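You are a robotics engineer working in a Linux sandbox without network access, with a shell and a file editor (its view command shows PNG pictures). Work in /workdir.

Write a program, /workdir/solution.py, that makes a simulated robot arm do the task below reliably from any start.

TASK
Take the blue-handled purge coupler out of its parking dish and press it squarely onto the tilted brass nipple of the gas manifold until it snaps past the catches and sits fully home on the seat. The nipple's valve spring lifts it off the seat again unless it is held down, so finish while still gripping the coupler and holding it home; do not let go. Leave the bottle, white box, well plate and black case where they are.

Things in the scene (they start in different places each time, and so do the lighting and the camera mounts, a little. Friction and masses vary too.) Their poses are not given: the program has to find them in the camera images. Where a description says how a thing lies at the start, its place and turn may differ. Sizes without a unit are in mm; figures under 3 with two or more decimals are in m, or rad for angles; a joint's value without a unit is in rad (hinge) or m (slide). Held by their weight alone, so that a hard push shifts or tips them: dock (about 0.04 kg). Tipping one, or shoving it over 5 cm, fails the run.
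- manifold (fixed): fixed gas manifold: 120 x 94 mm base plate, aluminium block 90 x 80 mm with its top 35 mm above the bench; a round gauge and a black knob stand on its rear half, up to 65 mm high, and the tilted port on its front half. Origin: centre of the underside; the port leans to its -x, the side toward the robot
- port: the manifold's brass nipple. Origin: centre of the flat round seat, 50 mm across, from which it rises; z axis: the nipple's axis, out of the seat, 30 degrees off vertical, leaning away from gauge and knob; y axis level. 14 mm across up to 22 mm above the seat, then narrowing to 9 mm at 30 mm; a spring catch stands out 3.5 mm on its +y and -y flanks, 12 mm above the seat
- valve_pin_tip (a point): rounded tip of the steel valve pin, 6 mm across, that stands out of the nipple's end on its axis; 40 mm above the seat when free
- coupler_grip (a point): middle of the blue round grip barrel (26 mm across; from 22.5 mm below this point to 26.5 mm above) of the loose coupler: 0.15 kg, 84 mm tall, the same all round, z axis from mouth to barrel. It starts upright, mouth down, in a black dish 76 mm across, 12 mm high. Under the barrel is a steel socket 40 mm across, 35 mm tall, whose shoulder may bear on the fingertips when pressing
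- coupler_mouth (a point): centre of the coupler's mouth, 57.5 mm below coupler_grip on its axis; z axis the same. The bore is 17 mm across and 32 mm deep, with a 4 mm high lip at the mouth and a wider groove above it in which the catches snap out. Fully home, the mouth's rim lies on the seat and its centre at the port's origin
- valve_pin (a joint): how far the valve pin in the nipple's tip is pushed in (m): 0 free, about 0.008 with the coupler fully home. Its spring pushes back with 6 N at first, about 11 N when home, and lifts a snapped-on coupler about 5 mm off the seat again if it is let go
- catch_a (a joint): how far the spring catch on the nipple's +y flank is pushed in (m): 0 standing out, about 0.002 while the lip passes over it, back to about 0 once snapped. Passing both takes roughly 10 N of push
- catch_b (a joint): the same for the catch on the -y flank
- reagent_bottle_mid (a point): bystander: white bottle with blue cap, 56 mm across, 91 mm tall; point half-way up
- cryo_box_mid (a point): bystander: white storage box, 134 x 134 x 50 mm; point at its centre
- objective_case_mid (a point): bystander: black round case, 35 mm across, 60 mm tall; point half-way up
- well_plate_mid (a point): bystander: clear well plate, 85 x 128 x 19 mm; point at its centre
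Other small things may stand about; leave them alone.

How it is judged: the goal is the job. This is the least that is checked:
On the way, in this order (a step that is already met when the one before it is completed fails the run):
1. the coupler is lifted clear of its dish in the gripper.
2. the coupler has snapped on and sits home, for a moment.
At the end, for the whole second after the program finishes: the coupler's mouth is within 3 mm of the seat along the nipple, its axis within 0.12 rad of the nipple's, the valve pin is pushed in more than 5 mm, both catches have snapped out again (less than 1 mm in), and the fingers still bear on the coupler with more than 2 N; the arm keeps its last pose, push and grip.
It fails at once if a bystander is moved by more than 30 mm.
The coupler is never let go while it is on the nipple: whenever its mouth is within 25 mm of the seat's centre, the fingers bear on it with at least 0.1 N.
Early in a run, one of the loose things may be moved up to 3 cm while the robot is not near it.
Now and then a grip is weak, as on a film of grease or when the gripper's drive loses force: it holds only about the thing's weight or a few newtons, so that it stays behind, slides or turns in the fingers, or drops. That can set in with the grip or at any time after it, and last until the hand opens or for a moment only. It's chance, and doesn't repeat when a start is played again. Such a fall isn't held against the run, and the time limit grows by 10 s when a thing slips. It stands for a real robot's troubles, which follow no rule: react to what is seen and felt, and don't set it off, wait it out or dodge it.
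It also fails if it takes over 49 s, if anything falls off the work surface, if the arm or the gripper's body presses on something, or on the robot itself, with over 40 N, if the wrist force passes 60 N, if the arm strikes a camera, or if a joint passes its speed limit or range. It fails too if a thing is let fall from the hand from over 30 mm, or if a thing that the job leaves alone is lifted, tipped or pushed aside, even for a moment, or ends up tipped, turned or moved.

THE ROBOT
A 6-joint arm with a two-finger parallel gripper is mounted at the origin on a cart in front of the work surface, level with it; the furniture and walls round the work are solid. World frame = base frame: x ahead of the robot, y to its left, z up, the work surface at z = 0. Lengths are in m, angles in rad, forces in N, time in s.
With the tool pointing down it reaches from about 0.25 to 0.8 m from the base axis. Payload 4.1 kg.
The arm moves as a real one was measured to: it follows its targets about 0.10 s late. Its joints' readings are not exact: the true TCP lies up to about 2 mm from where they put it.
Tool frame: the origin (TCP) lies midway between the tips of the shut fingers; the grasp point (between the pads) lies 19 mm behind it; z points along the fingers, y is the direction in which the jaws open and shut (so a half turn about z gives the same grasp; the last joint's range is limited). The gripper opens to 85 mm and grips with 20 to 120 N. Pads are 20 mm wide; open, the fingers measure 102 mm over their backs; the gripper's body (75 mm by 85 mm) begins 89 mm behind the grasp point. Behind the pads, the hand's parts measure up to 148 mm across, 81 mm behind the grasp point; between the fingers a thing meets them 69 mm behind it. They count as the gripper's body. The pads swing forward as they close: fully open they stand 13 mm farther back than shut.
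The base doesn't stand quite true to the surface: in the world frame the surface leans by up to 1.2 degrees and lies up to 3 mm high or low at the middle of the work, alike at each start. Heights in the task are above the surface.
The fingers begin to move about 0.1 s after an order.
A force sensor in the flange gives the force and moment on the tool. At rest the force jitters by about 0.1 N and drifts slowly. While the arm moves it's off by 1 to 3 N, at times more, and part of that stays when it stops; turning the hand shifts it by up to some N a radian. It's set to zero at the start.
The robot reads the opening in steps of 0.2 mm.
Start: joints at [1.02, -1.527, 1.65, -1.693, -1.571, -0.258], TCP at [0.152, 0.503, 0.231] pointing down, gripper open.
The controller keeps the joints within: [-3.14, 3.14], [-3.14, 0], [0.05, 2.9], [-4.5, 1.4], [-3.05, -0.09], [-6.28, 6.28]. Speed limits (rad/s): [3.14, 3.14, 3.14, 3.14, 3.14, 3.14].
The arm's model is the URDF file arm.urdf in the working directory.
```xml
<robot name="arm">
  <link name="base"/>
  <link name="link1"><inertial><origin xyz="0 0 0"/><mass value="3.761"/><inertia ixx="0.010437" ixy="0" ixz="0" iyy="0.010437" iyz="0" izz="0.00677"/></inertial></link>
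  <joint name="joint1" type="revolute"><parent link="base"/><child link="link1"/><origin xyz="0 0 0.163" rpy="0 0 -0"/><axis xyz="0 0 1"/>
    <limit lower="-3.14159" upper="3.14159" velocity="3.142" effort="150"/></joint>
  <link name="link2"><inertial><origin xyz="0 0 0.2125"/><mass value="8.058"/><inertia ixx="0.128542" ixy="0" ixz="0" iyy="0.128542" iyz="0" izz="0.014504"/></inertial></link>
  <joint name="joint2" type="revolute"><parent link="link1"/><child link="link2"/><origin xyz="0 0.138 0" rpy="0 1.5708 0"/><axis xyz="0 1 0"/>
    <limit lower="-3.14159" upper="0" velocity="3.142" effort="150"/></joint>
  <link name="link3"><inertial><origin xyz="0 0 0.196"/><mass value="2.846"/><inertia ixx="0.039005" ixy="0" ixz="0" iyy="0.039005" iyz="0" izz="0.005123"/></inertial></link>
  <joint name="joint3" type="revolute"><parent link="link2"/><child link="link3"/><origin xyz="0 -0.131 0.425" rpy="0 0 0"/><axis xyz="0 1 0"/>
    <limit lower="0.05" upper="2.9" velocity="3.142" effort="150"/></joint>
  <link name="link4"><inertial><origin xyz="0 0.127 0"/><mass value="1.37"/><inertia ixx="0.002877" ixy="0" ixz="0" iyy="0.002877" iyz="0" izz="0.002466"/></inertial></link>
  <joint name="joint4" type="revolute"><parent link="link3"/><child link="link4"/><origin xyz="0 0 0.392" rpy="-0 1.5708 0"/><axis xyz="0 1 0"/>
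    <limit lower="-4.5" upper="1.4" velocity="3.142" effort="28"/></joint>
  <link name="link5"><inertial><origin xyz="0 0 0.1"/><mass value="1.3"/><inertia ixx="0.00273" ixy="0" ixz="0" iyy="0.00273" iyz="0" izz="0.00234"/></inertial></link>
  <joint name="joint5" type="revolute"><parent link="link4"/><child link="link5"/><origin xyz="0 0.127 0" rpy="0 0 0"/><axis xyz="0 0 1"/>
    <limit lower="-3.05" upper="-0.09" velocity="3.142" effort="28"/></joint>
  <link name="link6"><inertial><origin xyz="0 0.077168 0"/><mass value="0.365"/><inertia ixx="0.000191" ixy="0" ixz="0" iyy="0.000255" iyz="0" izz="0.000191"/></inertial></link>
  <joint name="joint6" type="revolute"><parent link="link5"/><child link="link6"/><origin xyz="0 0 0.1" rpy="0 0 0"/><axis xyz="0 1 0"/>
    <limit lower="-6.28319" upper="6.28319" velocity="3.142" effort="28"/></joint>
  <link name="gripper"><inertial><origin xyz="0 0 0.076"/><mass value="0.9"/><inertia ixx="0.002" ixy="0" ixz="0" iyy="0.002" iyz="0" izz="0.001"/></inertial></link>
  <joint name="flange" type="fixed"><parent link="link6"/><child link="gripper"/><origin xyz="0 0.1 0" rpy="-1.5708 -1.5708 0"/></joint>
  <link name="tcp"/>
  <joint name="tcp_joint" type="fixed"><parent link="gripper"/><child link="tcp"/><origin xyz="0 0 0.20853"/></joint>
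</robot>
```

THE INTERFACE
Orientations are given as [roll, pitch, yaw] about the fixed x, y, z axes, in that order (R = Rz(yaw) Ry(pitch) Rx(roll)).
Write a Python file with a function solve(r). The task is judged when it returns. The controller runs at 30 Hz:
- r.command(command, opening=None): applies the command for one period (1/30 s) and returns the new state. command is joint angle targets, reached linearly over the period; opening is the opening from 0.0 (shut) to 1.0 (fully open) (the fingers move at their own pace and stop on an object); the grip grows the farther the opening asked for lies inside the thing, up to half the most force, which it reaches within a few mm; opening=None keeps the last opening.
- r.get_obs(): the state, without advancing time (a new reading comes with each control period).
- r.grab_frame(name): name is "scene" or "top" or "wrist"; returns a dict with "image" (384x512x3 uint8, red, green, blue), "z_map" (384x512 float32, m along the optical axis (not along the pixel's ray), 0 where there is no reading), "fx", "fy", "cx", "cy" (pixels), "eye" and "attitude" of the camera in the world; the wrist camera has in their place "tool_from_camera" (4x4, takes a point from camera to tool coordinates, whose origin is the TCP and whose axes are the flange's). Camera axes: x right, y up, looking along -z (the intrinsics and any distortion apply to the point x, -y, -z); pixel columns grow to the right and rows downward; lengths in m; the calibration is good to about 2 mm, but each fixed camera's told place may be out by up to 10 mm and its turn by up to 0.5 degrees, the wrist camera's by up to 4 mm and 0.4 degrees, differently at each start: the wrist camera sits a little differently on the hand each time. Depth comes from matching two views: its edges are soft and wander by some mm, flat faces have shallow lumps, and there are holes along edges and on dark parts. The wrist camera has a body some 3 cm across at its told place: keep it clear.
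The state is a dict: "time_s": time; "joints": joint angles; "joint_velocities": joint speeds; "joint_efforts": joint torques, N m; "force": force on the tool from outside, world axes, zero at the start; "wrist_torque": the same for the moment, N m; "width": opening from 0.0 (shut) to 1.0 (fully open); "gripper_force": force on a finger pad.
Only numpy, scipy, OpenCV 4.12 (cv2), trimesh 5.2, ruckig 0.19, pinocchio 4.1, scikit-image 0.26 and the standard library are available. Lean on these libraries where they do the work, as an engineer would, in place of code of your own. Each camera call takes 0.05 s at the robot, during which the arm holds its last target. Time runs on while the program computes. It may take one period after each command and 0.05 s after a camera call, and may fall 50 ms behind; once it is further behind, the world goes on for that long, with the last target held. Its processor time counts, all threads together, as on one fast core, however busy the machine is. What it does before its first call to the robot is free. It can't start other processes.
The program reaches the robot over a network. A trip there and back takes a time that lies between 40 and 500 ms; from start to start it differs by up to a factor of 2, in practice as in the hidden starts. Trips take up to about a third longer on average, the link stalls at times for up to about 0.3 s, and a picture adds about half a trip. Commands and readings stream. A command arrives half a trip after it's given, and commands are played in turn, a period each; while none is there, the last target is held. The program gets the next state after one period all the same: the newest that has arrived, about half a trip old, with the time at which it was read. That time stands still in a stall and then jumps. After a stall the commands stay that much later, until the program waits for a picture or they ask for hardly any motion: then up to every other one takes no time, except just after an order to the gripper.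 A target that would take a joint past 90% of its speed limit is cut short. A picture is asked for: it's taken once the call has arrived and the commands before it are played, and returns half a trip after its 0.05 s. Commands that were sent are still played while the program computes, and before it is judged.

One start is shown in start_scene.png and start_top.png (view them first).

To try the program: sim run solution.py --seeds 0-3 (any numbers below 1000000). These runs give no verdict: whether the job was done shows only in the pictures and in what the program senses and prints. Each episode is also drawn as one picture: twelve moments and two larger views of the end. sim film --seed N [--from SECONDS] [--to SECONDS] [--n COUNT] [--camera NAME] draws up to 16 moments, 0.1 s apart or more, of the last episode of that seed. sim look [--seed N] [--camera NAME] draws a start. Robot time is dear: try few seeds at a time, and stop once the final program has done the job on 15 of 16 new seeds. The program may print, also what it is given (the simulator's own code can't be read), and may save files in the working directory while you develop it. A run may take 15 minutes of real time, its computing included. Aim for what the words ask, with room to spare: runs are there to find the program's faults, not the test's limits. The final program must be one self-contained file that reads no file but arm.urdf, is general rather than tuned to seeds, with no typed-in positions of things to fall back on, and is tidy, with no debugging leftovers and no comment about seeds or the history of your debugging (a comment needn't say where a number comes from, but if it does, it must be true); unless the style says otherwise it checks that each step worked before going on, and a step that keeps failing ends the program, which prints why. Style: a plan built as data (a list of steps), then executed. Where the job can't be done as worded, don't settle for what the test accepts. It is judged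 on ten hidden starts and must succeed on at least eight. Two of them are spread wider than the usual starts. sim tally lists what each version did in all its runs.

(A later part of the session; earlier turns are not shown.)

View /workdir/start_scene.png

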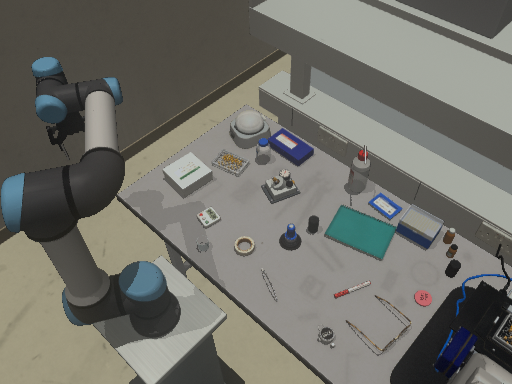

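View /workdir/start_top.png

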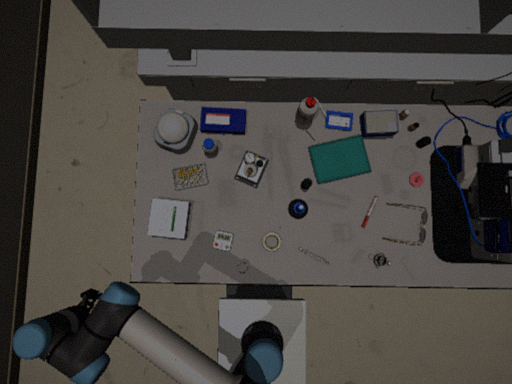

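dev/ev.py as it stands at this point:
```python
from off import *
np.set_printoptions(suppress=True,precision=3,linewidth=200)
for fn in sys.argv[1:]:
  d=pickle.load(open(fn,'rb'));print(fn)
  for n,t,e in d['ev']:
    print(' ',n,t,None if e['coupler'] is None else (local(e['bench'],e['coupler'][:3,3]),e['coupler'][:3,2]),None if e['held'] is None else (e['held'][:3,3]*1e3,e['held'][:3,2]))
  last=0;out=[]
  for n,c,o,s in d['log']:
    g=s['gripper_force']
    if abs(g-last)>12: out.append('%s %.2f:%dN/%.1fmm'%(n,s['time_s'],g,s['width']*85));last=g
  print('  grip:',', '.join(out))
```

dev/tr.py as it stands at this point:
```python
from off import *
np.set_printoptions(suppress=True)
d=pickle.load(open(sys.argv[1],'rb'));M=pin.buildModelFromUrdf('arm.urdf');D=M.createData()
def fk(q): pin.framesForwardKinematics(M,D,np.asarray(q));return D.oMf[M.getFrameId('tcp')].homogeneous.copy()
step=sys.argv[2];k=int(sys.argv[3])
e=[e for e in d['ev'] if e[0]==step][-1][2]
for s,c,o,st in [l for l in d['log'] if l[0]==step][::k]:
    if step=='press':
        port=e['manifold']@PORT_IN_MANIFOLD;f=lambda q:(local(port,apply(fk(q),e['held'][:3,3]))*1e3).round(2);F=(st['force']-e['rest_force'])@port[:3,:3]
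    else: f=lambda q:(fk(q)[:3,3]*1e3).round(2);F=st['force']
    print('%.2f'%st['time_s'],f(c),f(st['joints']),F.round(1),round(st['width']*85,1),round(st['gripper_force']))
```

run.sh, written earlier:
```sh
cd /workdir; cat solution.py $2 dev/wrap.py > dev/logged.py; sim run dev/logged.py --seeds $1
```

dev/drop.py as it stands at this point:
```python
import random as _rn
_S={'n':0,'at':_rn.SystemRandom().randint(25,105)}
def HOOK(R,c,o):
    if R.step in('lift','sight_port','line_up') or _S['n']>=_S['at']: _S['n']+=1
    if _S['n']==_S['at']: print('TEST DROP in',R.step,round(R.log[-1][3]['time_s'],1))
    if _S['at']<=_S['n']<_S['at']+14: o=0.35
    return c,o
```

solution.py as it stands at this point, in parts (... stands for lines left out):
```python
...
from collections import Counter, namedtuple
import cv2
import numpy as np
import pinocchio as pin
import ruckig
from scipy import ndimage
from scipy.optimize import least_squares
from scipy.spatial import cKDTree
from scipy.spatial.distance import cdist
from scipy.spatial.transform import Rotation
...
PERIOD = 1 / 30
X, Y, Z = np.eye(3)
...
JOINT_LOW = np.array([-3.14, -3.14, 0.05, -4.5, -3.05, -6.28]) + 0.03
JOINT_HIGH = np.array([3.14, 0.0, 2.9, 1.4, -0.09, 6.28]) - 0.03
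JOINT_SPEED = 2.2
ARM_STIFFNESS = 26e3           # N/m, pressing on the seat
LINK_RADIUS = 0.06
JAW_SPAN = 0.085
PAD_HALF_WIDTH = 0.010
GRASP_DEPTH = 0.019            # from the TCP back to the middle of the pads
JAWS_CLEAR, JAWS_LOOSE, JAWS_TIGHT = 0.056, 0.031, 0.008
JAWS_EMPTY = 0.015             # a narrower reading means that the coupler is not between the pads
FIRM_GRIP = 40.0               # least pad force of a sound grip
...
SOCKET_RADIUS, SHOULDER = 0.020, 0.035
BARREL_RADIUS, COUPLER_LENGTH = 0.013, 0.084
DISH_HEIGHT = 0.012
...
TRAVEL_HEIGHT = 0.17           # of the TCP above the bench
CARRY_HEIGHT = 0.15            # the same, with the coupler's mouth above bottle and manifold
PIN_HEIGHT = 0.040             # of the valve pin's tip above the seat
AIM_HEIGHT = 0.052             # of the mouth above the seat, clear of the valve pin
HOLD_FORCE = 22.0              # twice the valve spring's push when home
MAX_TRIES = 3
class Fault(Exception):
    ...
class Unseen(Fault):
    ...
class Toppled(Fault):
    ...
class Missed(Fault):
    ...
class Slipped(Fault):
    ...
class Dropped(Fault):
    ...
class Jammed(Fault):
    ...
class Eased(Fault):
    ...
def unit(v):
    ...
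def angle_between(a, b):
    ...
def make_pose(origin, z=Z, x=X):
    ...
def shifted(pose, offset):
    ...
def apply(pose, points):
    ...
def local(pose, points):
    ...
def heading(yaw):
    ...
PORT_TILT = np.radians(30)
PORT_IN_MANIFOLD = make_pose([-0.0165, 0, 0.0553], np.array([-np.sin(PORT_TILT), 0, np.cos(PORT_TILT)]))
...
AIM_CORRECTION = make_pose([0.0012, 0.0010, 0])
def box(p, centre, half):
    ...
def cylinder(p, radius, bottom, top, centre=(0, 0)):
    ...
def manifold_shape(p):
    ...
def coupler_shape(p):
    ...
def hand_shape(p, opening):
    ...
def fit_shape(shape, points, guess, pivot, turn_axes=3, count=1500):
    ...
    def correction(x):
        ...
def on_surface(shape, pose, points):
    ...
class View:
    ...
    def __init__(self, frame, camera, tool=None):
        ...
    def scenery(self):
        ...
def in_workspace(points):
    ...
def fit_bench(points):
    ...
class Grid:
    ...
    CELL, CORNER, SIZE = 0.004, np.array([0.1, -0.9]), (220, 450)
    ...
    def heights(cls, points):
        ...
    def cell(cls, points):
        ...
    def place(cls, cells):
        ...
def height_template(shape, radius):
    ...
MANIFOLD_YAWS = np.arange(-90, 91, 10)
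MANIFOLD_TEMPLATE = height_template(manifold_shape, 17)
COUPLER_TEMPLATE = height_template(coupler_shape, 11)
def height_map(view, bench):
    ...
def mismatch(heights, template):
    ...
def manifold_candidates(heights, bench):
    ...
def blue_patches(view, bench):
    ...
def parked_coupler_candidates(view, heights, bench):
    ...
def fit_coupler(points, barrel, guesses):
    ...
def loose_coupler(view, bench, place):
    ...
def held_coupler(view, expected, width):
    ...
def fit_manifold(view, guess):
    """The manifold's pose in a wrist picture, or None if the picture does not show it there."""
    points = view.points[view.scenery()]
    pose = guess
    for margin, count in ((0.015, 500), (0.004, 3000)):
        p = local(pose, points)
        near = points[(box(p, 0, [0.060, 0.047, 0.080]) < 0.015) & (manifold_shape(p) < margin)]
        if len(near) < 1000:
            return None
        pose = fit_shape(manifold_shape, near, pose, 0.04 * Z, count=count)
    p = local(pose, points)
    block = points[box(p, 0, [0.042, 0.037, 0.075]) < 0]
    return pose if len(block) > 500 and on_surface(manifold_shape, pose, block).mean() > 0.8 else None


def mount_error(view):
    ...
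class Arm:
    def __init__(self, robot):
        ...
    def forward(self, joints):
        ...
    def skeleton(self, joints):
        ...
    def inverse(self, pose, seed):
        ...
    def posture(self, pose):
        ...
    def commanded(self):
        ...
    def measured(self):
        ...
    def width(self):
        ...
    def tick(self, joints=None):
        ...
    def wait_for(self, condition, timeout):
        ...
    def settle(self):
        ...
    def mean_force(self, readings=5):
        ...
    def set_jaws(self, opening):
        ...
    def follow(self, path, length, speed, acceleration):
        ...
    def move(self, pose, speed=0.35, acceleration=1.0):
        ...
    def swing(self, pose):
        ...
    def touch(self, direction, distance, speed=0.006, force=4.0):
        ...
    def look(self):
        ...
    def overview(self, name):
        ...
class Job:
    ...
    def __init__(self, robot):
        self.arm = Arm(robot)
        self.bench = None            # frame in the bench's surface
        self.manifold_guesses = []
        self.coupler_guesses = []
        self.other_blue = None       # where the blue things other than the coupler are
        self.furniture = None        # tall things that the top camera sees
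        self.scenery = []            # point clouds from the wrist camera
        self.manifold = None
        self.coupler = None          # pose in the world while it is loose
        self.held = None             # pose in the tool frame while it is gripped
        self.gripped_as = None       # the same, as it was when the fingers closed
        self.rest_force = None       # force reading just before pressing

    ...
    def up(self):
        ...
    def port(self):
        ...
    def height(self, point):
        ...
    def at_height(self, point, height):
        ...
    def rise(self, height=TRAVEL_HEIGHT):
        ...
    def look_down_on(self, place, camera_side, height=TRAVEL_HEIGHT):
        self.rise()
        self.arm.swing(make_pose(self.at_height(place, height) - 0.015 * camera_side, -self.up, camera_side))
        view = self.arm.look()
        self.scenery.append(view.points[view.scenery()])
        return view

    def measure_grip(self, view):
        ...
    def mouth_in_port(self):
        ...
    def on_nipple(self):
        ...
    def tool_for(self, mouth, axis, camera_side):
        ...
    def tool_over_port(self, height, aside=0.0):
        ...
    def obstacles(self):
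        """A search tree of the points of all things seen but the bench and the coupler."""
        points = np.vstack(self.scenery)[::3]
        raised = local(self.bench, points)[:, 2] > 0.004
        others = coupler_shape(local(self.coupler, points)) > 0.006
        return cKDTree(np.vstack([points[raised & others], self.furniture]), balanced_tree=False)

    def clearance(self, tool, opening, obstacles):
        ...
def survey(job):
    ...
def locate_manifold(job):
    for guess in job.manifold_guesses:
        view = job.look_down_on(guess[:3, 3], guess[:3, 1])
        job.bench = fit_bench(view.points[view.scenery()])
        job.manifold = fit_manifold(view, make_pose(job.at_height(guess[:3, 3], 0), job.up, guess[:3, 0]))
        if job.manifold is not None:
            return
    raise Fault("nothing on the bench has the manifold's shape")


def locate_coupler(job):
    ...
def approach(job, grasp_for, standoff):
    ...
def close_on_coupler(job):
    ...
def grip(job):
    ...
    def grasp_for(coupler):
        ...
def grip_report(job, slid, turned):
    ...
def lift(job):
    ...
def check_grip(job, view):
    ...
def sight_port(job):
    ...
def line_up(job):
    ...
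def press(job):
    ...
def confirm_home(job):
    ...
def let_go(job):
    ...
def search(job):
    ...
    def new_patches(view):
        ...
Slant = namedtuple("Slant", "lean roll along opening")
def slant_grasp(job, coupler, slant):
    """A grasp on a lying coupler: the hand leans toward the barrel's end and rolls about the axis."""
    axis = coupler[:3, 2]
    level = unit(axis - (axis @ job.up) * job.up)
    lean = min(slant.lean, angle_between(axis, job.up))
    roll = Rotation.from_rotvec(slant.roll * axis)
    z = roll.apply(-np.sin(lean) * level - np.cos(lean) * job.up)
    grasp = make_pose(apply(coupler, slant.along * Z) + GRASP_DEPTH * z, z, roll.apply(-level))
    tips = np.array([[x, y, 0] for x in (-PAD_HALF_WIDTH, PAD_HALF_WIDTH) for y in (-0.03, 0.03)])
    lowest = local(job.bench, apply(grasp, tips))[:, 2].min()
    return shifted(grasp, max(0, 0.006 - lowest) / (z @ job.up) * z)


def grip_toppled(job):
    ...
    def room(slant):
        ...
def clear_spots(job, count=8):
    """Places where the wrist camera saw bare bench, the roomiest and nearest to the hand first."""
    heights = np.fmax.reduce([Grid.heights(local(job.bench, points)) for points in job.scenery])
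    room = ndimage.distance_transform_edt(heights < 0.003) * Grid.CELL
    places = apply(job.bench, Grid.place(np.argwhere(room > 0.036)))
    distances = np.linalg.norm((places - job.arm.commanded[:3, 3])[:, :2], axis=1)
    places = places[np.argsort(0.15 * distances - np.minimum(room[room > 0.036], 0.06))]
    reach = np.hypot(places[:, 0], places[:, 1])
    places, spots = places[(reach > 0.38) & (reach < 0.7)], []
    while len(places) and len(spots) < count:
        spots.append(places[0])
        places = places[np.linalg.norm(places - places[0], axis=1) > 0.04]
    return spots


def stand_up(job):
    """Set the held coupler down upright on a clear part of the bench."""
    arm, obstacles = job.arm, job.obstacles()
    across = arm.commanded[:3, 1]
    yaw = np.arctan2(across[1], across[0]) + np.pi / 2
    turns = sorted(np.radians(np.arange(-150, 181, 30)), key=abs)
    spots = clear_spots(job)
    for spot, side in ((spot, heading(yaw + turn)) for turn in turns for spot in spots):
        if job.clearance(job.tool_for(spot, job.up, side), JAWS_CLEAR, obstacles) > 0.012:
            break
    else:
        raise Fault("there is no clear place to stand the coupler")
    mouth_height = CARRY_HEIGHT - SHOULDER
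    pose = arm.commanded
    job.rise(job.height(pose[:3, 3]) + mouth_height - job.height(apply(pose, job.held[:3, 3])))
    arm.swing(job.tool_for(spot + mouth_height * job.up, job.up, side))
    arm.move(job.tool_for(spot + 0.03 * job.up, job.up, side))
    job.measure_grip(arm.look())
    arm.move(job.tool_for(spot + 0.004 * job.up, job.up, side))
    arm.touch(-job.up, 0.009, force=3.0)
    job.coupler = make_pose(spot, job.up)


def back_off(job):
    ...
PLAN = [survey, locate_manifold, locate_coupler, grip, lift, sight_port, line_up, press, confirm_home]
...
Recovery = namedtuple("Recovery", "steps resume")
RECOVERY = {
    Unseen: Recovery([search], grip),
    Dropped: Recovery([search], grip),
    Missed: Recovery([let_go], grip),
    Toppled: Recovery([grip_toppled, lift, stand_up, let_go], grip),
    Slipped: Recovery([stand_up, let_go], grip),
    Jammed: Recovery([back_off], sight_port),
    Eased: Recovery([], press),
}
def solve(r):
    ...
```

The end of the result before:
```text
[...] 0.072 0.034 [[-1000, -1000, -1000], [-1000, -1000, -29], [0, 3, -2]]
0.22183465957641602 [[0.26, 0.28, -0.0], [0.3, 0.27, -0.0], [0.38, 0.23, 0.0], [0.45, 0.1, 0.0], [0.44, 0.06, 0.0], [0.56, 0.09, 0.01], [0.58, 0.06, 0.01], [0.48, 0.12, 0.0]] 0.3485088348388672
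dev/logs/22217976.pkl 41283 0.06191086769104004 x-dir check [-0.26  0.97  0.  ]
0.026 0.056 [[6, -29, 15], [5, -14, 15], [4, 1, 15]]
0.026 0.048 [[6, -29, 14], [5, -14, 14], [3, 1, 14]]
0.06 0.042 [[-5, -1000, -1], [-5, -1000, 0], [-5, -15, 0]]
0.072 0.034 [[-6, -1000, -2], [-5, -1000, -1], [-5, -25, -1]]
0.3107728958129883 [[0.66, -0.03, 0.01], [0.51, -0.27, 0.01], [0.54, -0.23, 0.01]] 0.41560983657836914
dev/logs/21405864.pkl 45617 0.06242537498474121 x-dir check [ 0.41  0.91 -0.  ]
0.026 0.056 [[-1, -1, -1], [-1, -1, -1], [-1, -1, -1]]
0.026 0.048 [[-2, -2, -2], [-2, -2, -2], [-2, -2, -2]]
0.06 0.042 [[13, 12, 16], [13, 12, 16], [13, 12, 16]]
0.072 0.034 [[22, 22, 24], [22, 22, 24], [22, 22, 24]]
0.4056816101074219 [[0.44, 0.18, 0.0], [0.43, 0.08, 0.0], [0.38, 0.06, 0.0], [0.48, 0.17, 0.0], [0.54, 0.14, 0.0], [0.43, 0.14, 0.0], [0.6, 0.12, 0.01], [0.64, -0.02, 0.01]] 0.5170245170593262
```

```bash
cd /workdir; python - <<'E'
exec(open('dev/ed.py').read())
rep('''        self.scenery.append(view.points[view.scenery()])
''','''        points = view.points[view.scenery()]
        self.bench = fit_bench(points)
        self.scenery.append((points, local(self.bench, points)[:, 2]))
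''')
rep("        job.bench = fit_bench(view.points[view.scenery()])\n","")
rep("# point clouds from the wrist camera","# points from the wrist camera, with their heights above the bench")
rep('''        points = np.vstack(self.scenery)[::3]
        raised = local(self.bench, points)[:, 2] > 0.004
        others = coupler_shape(local(self.coupler, points)) > 0.006
        return cKDTree(np.vstack([points[raised & others], self.furniture]), balanced_tree=False)
''','''        points = np.vstack([points[heights > 0.004][::3] for points, heights in self.scenery])
        others = coupler_shape(local(self.coupler, points)) > 0.006
        return cKDTree(np.vstack([points[others], self.furniture]), balanced_tree=False)
''')
rep("Grid.heights(local(job.bench, points)) for points in job.scenery])","Grid.heights(np.column_stack([p[:, :2], h])) for p, h in job.scenery])")
rep("edt(heights < 0.003)","edt(np.abs(heights) < 0.003)")
rep('''    across = arm.commanded[:3, 1]
    yaw = np.arctan2(across[1], across[0]) + np.pi / 2
''','''    side = np.cross(job.up, arm.commanded[:3, 1])
    yaw = np.arctan2(side[1], side[0])
''')
rep("for y in (-0.03, 0.03)])","for y in (-half_span, half_span)])")
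rep("    tips = np.array(","    half_span = slant.opening / 2 + 0.005\n    tips = np.array(")
save()
E
sed -i 's/randint(25,105)/randint(25,85)/' dev/drop.py; sh dev/run.sh 7-10 dev/drop.py
```

```text
seed 7: stopped at 49.00 s: out of time (49.0 s, 0.73 s of it while the program computed)
  peaks (forces smoothed over 0.04 s; joint_speed as a share of its limit): {'wrist_N': 25.89, 'joint_speed': 0.7}
  printed:
    TEST DROP in sight_port 10.9
    12.0 s: sight_port failed: the fingers have closed on nothing
    14.4 s: grip failed: the coupler is not upright
    home: mouth -0.1 mm above the seat, 0.6 mm off its centre, tilt 0.006 rad, push 21 N, grip 63 N
    survey 0.6 locate_manifold 2.4 locate_coupler 4.5 grip 9.3 lift 10.9 sight_port 12.0 search 14.4 grip 14.4 grip_toppled 21.9 lift 23.6 stand_up 27.7 let_go 28.9 grip 35.9 lift 37.5 sight_port 39.9 line_up 41.6 press 47.9 confirm_home 48.8
    dev/logs/22764580.pkl cam [-0. -1.  0.] man (array([0.514, 0.213]), -14) held (array([ 1.2,  0.3, 33. ]), array([-0.009, -0.009]))
seed 8: stopped at 49.00 s: out of time (49.0 s, 0.92 s of it while the program computed)
  peaks (forces smoothed over 0.04 s; joint_speed as a share of its limit): {'wrist_N': 15.74, 'joint_speed': 0.69}
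  printed:
    TEST DROP in sight_port 11.4
    12.2 s: sight_port failed: the fingers have closed on nothing
    14.2 s: grip failed: the coupler is not upright
    20.4 s: grip_toppled failed: the fingers stopped at 39 mm with 14 N
    21.5 s: grip failed: the coupler is not upright
    survey 0.5 locate_manifold 2.7 locate_coupler 4.7 grip 9.6 lift 11.2 sight_port 12.2 search 14.2 grip 14.2 grip_toppled 20.4 let_go 21.5 grip 21.5 grip_toppled 25.5 lift 27.2 stand_up 31.6 let_go 32.8 grip 39.8 lift 41.5 sight_port 43.3 line_up 45.0 press 48.9
    dev/logs/22765331.pkl cam [-0.3 -1.2  0. ] man (array([0.515, 0.125]), 15) held (array([ 1.1,  0.4, 31.7]), array([-0.007, -0.008]))
seed 9: stopped at 49.00 s: out of time (49.0 s, 0.57 s of it while the program computed)
  peaks (forces smoothed over 0.04 s; joint_speed as a share of its limit): {'wrist_N': 20.28, 'joint_speed': 0.7}
  printed:
    TEST DROP in sight_port 12.1
    13.1 s: sight_port failed: the fingers have closed on nothing
    15.0 s: grip failed: the coupler is not upright
    34.9 s: grip failed: the fingers stopped at 25 mm with 17 N
    40.5 s: grip failed: the fingers stopped at 25 mm with 10 N
    survey 0.6 locate_manifold 3.1 locate_coupler 4.8 grip 9.8 lift 11.5 sight_port 13.1 search 15.0 grip 15.0 grip_toppled 20.7 lift 22.5 stand_up 26.7 let_go 27.9 grip 34.9 let_go 36.0 grip 40.5 let_go 41.7 grip 46.2 lift 47.9 sight_port 48.9
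    dev/logs/22759136.pkl cam [0.3 1.7 0. ] man (array([ 0.661, -0.076]), 15) held (array([ 0.9,  0.7, 32.7]), array([-0.018, -0.018]))
seed 10: ran (46.33 s, 0.58 s of it while the program computed)
  peaks (forces smoothed over 0.04 s; joint_speed as a share of its limit): {'wrist_N': 27.44, 'joint_speed': 0.7}
  printed:
    TEST DROP in lift 10.2
    11.0 s: sight_port failed: the fingers have closed on nothing
    12.7 s: grip failed: the coupler is not upright
    home: mouth -0.7 mm above the seat, 0.5 mm off its centre, tilt 0.011 rad, push 21 N, grip 64 N
    1 s later: F [-1.2  0.7 21.6] grip 64.3 w 23.1
    survey 0.5 locate_manifold 2.9 locate_coupler 4.6 grip 9.0 lift 10.7 sight_port 11.0 search 12.7 grip 12.7 grip_toppled 18.1 lift 19.9 stand_up 24.4 let_go 25.7 grip 31.7 lift 33.4 sight_port 35.5 line_up 37.4 press 42.9 confirm_home 43.9
    dev/logs/22767350.pkl cam [-1.8 -2.4  0. ] man (array([ 0.605, -0.084]), -17) held (array([ 0.7, -0.1, 35.5]), array([-0.012,  0.001]))
seed 7 drawn, picture: /workdir/pics/film_27_7.png
seed 8 drawn, picture: /workdir/pics/film_27_8.png
seed 9 drawn, picture: /workdir/pics/film_27_9.png
seed 10 drawn, picture: /workdir/pics/film_27_10.png
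4 run
```

View /workdir/pics/film_27_8.png

View /workdir/pics/film_27_7.png

```bash
cd /workdir; python dev/ev.py dev/logs/{22765331,22759136}.pkl | grep 'grip:\|toppled\|stand'; python dev/tr.py dev/logs/22764580.pkl press 6 | tail -22; python dev/tr.py dev/logs/22764580.pkl stand_up 3 | tail -14
```

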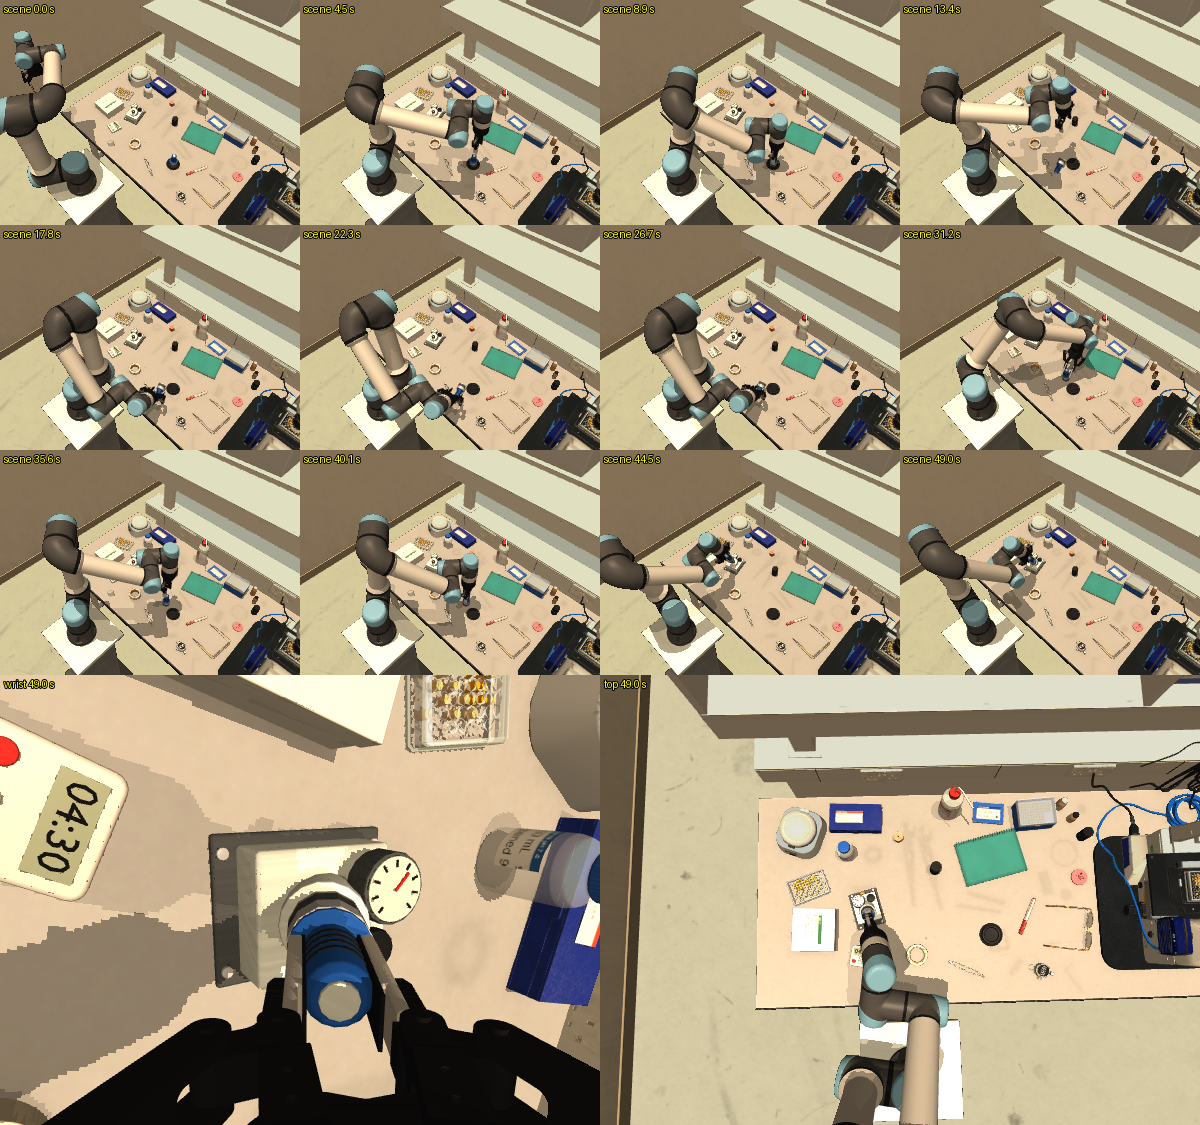

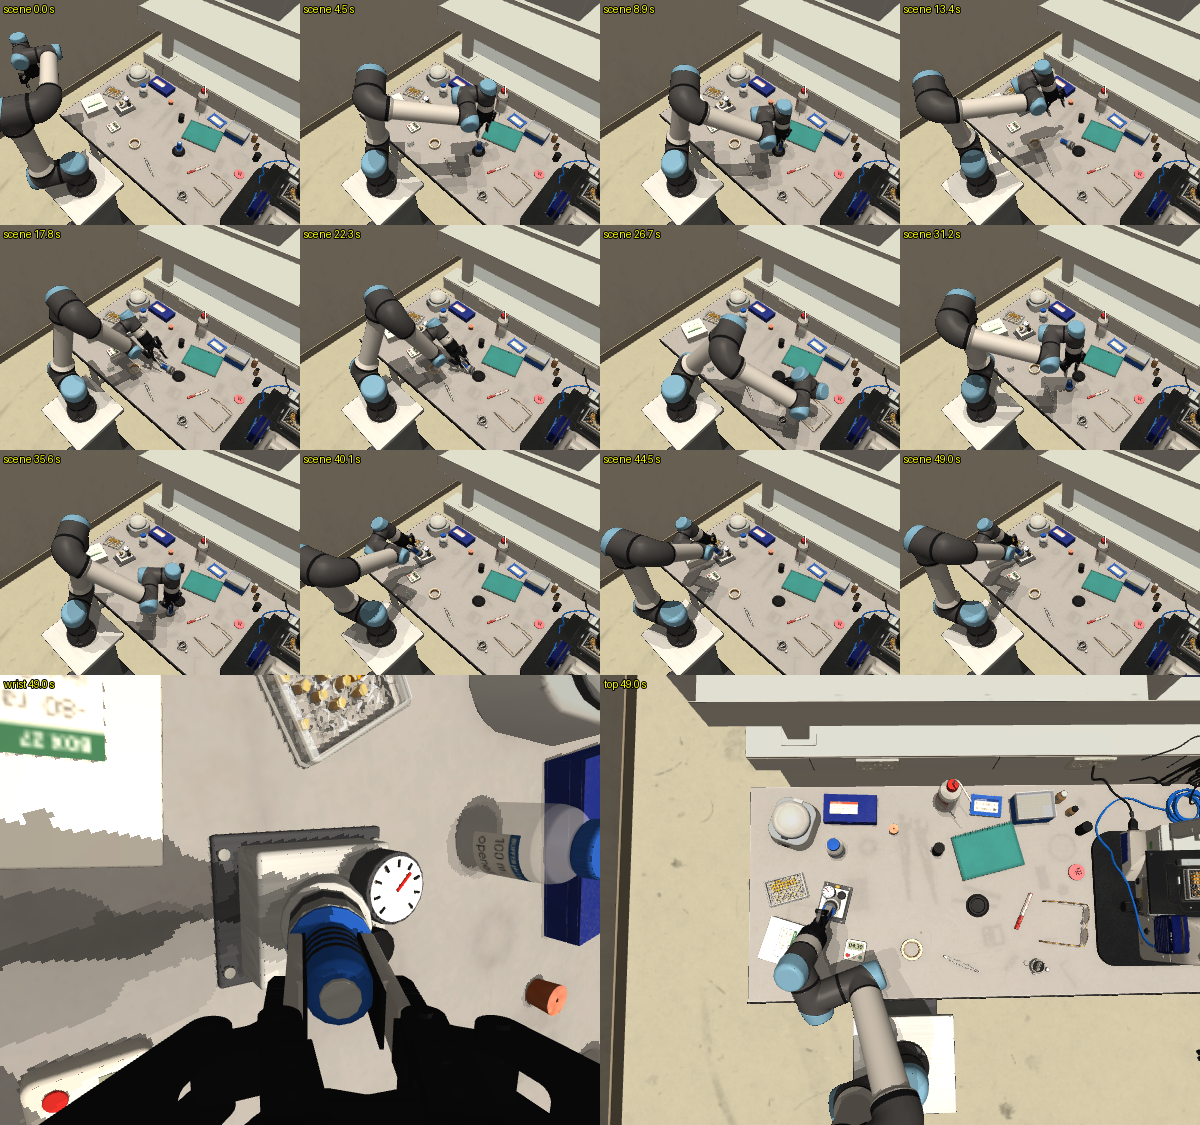

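```text
  grip_toppled 20.4 (array([ 0.385, -0.224,  0.022]), array([-0.942, -0.289, -0.17 ])) (array([ 0.664,  0.471, 31.828]), array([-0.01 , -0.008, -1.   ]))
  grip_toppled 25.5 (array([ 0.385, -0.225,  0.022]), array([-0.945, -0.282, -0.168])) (array([22.853,  0.158,  8.363]), array([-0.797, -0.005, -0.604]))
  stand_up 31.6 (array([ 0.444, -0.2  ,  0.   ]), array([-0.022, -0.   ,  1.   ])) (array([23.211,  0.108,  8.4  ]), array([-0.801, -0.001, -0.599]))
  grip: grip 8.78:32N/24.6mm, grip 8.82:63N/23.3mm, sight_port 11.60:43N/23.8mm, sight_port 11.63:0N/28.0mm, grip_toppled 19.64:35N/37.0mm, grip_toppled 19.68:62N/34.9mm, grip_toppled 20.14:18N/38.5mm, let_go 20.59:34N/36.8mm, let_go 20.62:1N/39.8mm, grip_toppled 24.73:35N/37.0mm, grip_toppled 24.76:62N/34.9mm, let_go 31.92:20N/38.3mm, let_go 31.95:0N/41.1mm, grip 38.97:26N/24.6mm, grip 39.00:60N/23.3mm
  grip_toppled 20.7 (array([ 0.595, -0.13 ,  0.023]), array([-0.809, -0.56 , -0.176])) (array([22.734,  0.117,  5.262]), array([-0.805,  0.001, -0.593]))
  stand_up 26.7 (array([ 0.508, -0.284,  0.   ]), array([-0.019, -0.005,  1.   ])) (array([22.973,  0.051,  5.188]), array([-0.806, -0.   , -0.592]))
  grip: grip 9.00:59N/23.3mm, sight_port 12.41:0N/26.7mm, grip_toppled 19.91:63N/35.3mm, let_go 27.03:27N/37.9mm, let_go 27.06:0N/40.2mm, grip 34.02:59N/23.3mm, grip 34.18:32N/24.4mm, grip 34.23:20N/25.0mm, let_go 35.14:0N/28.5mm, grip 39.70:59N/23.3mm, grip 39.86:32N/24.4mm, grip 39.90:13N/25.3mm, let_go 40.81:0N/27.8mm, grip 45.43:60N/23.3mm
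43.66 [ 1.2   1.   19.27] [ 0.92  0.93 20.54] [-0.7  0.7 -0.2] 23.3 59
43.86 [ 1.2   1.   16.47] [ 0.97  0.92 19.68] [-0.   0.5 -0. ] 23.3 59
44.06 [ 1.2   1.   14.72] [ 0.94  0.94 17.58] [-0.1  0.5  0.4] 23.3 59
44.26 [ 1.2   1.   12.67] [ 1.08  1.08 15.68] [0.4 1.5 2.4] 23.3 60
44.46 [ 1.2   1.   10.74] [ 1.4   1.12 13.53] [1.3 0.5 4.2] 23.3 60
44.66 [1.2  1.   8.97] [ 1.42  1.09 11.8 ] [1.3 0.7 2.4] 23.3 60
44.86 [1.2  1.   7.05] [1.36 1.05 9.87] [1.5 1.  1.5] 23.3 60
45.06 [1.2  1.   5.69] [1.31 1.03 7.95] [1.1 0.8 0.8] 23.3 60
45.27 [1.2  1.   4.47] [1.37 1.08 6.44] [-0.1 -0.2  5.7] 23.3 60
45.46 [1.2  1.   3.35] [1.37 1.09 5.09] [ 0.5 -0.1  6. ] 23.3 60
45.66 [1.2  1.   2.48] [1.33 1.11 3.98] [ 0.2 -0.2  6.4] 23.3 60
45.86 [1.2  1.   1.73] [1.39 1.09 3.07] [-0.3 -0.7  8.5] 23.3 61
46.06 [1.2  1.   1.11] [1.36 1.12 2.27] [-0.6 -0.7  8.8] 23.3 61
46.26 [1.2  1.   0.52] [1.39 1.09 1.6 ] [-0.8 -1.1  9. ] 23.3 61
46.46 [ 1.2   1.   -0.14] [1.44 1.1  0.96] [-1.  -1.2  9.6] 23.3 61
46.66 [ 1.2   1.   -0.81] [1.39 1.1  0.28] [-0.8 -1.   9.7] 23.3 61
46.86 [ 1.2   1.   -0.91] [ 1.6   1.32 -0.1 ] [-3.8 -1.8 20.9] 23.3 63
47.06 [ 1.15  1.   -0.88] [ 1.99  1.62 -0.15] [-1.9 -0.2 20.2] 23.3 63
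47.26 [ 1.15  1.   -0.91] [ 1.98  1.69 -0.09] [-0.8  0.8 18. ] 23.3 63
47.46 [ 1.15  1.   -0.94] [ 1.98  1.67 -0.11] [-1.2  0.4 19.2] 23.3 63
47.66 [ 1.15  1.   -0.97] [ 1.99  1.66 -0.15] [-1.3  0.4 19.9] 23.3 63
47.86 [ 1.15  1.   -0.99] [ 1.99  1.69 -0.14] [-1.3  0.1 20.8] 23.3 63
26.40 [ 397.97 -249.66   29.18] [ 397.68 -249.81   48.47] [-2.7 -2.6 -1.6] 35.5 62
26.50 [ 398.03 -249.66   25.91] [ 397.83 -249.8    40.09] [-2.  -3.3 -2.6] 35.5 62
26.61 [ 398.03 -249.66   25.84] [ 397.91 -249.66   30.24] [-2.5 -2.9 -2.8] 35.5 62
26.70 [ 398.03 -249.66   25.84] [ 397.91 -249.56   26.5 ] [-2.3 -2.9 -3.3] 35.5 62
26.80 [ 398.03 -249.66   25.84] [ 397.99 -249.62   25.79] [-2.1 -2.6 -3.1] 35.5 62
26.90 [ 398.03 -249.66   25.64] [ 398.02 -249.69   25.75] [-2.  -2.9 -2.8] 35.5 62
27.00 [ 398.04 -249.66   25.05] [ 398.03 -249.7    25.77] [-2.3 -2.7 -3. ] 35.5 62
27.10 [ 398.06 -249.67   24.45] [ 398.04 -249.69   25.58] [-2.5 -3.  -2.9] 35.5 62
27.20 [ 398.07 -249.67   23.85] [ 398.03 -249.7    25.02] [-2.4 -3.  -2.7] 35.5 62
27.30 [ 398.08 -249.67   23.25] [ 398.02 -249.7    24.4 ] [-2.1 -3.2 -3. ] 35.5 62
27.40 [ 398.09 -249.67   22.65] [ 398.07 -249.69   23.83] [-2.2 -2.9 -2.8] 35.5 62
27.50 [ 398.1  -249.68   22.05] [ 398.06 -249.7    23.24] [-2.5 -2.6 -3. ] 35.5 62
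27.60 [ 398.11 -249.68   21.45] [ 398.09 -249.7    22.64] [-2.6 -2.7 -2.9] 35.5 62
27.70 [ 398.1  -249.67   22.29] [ 398.08 -249.68   22.23] [-3.4 -4.3  5. ] 35.5 63
```

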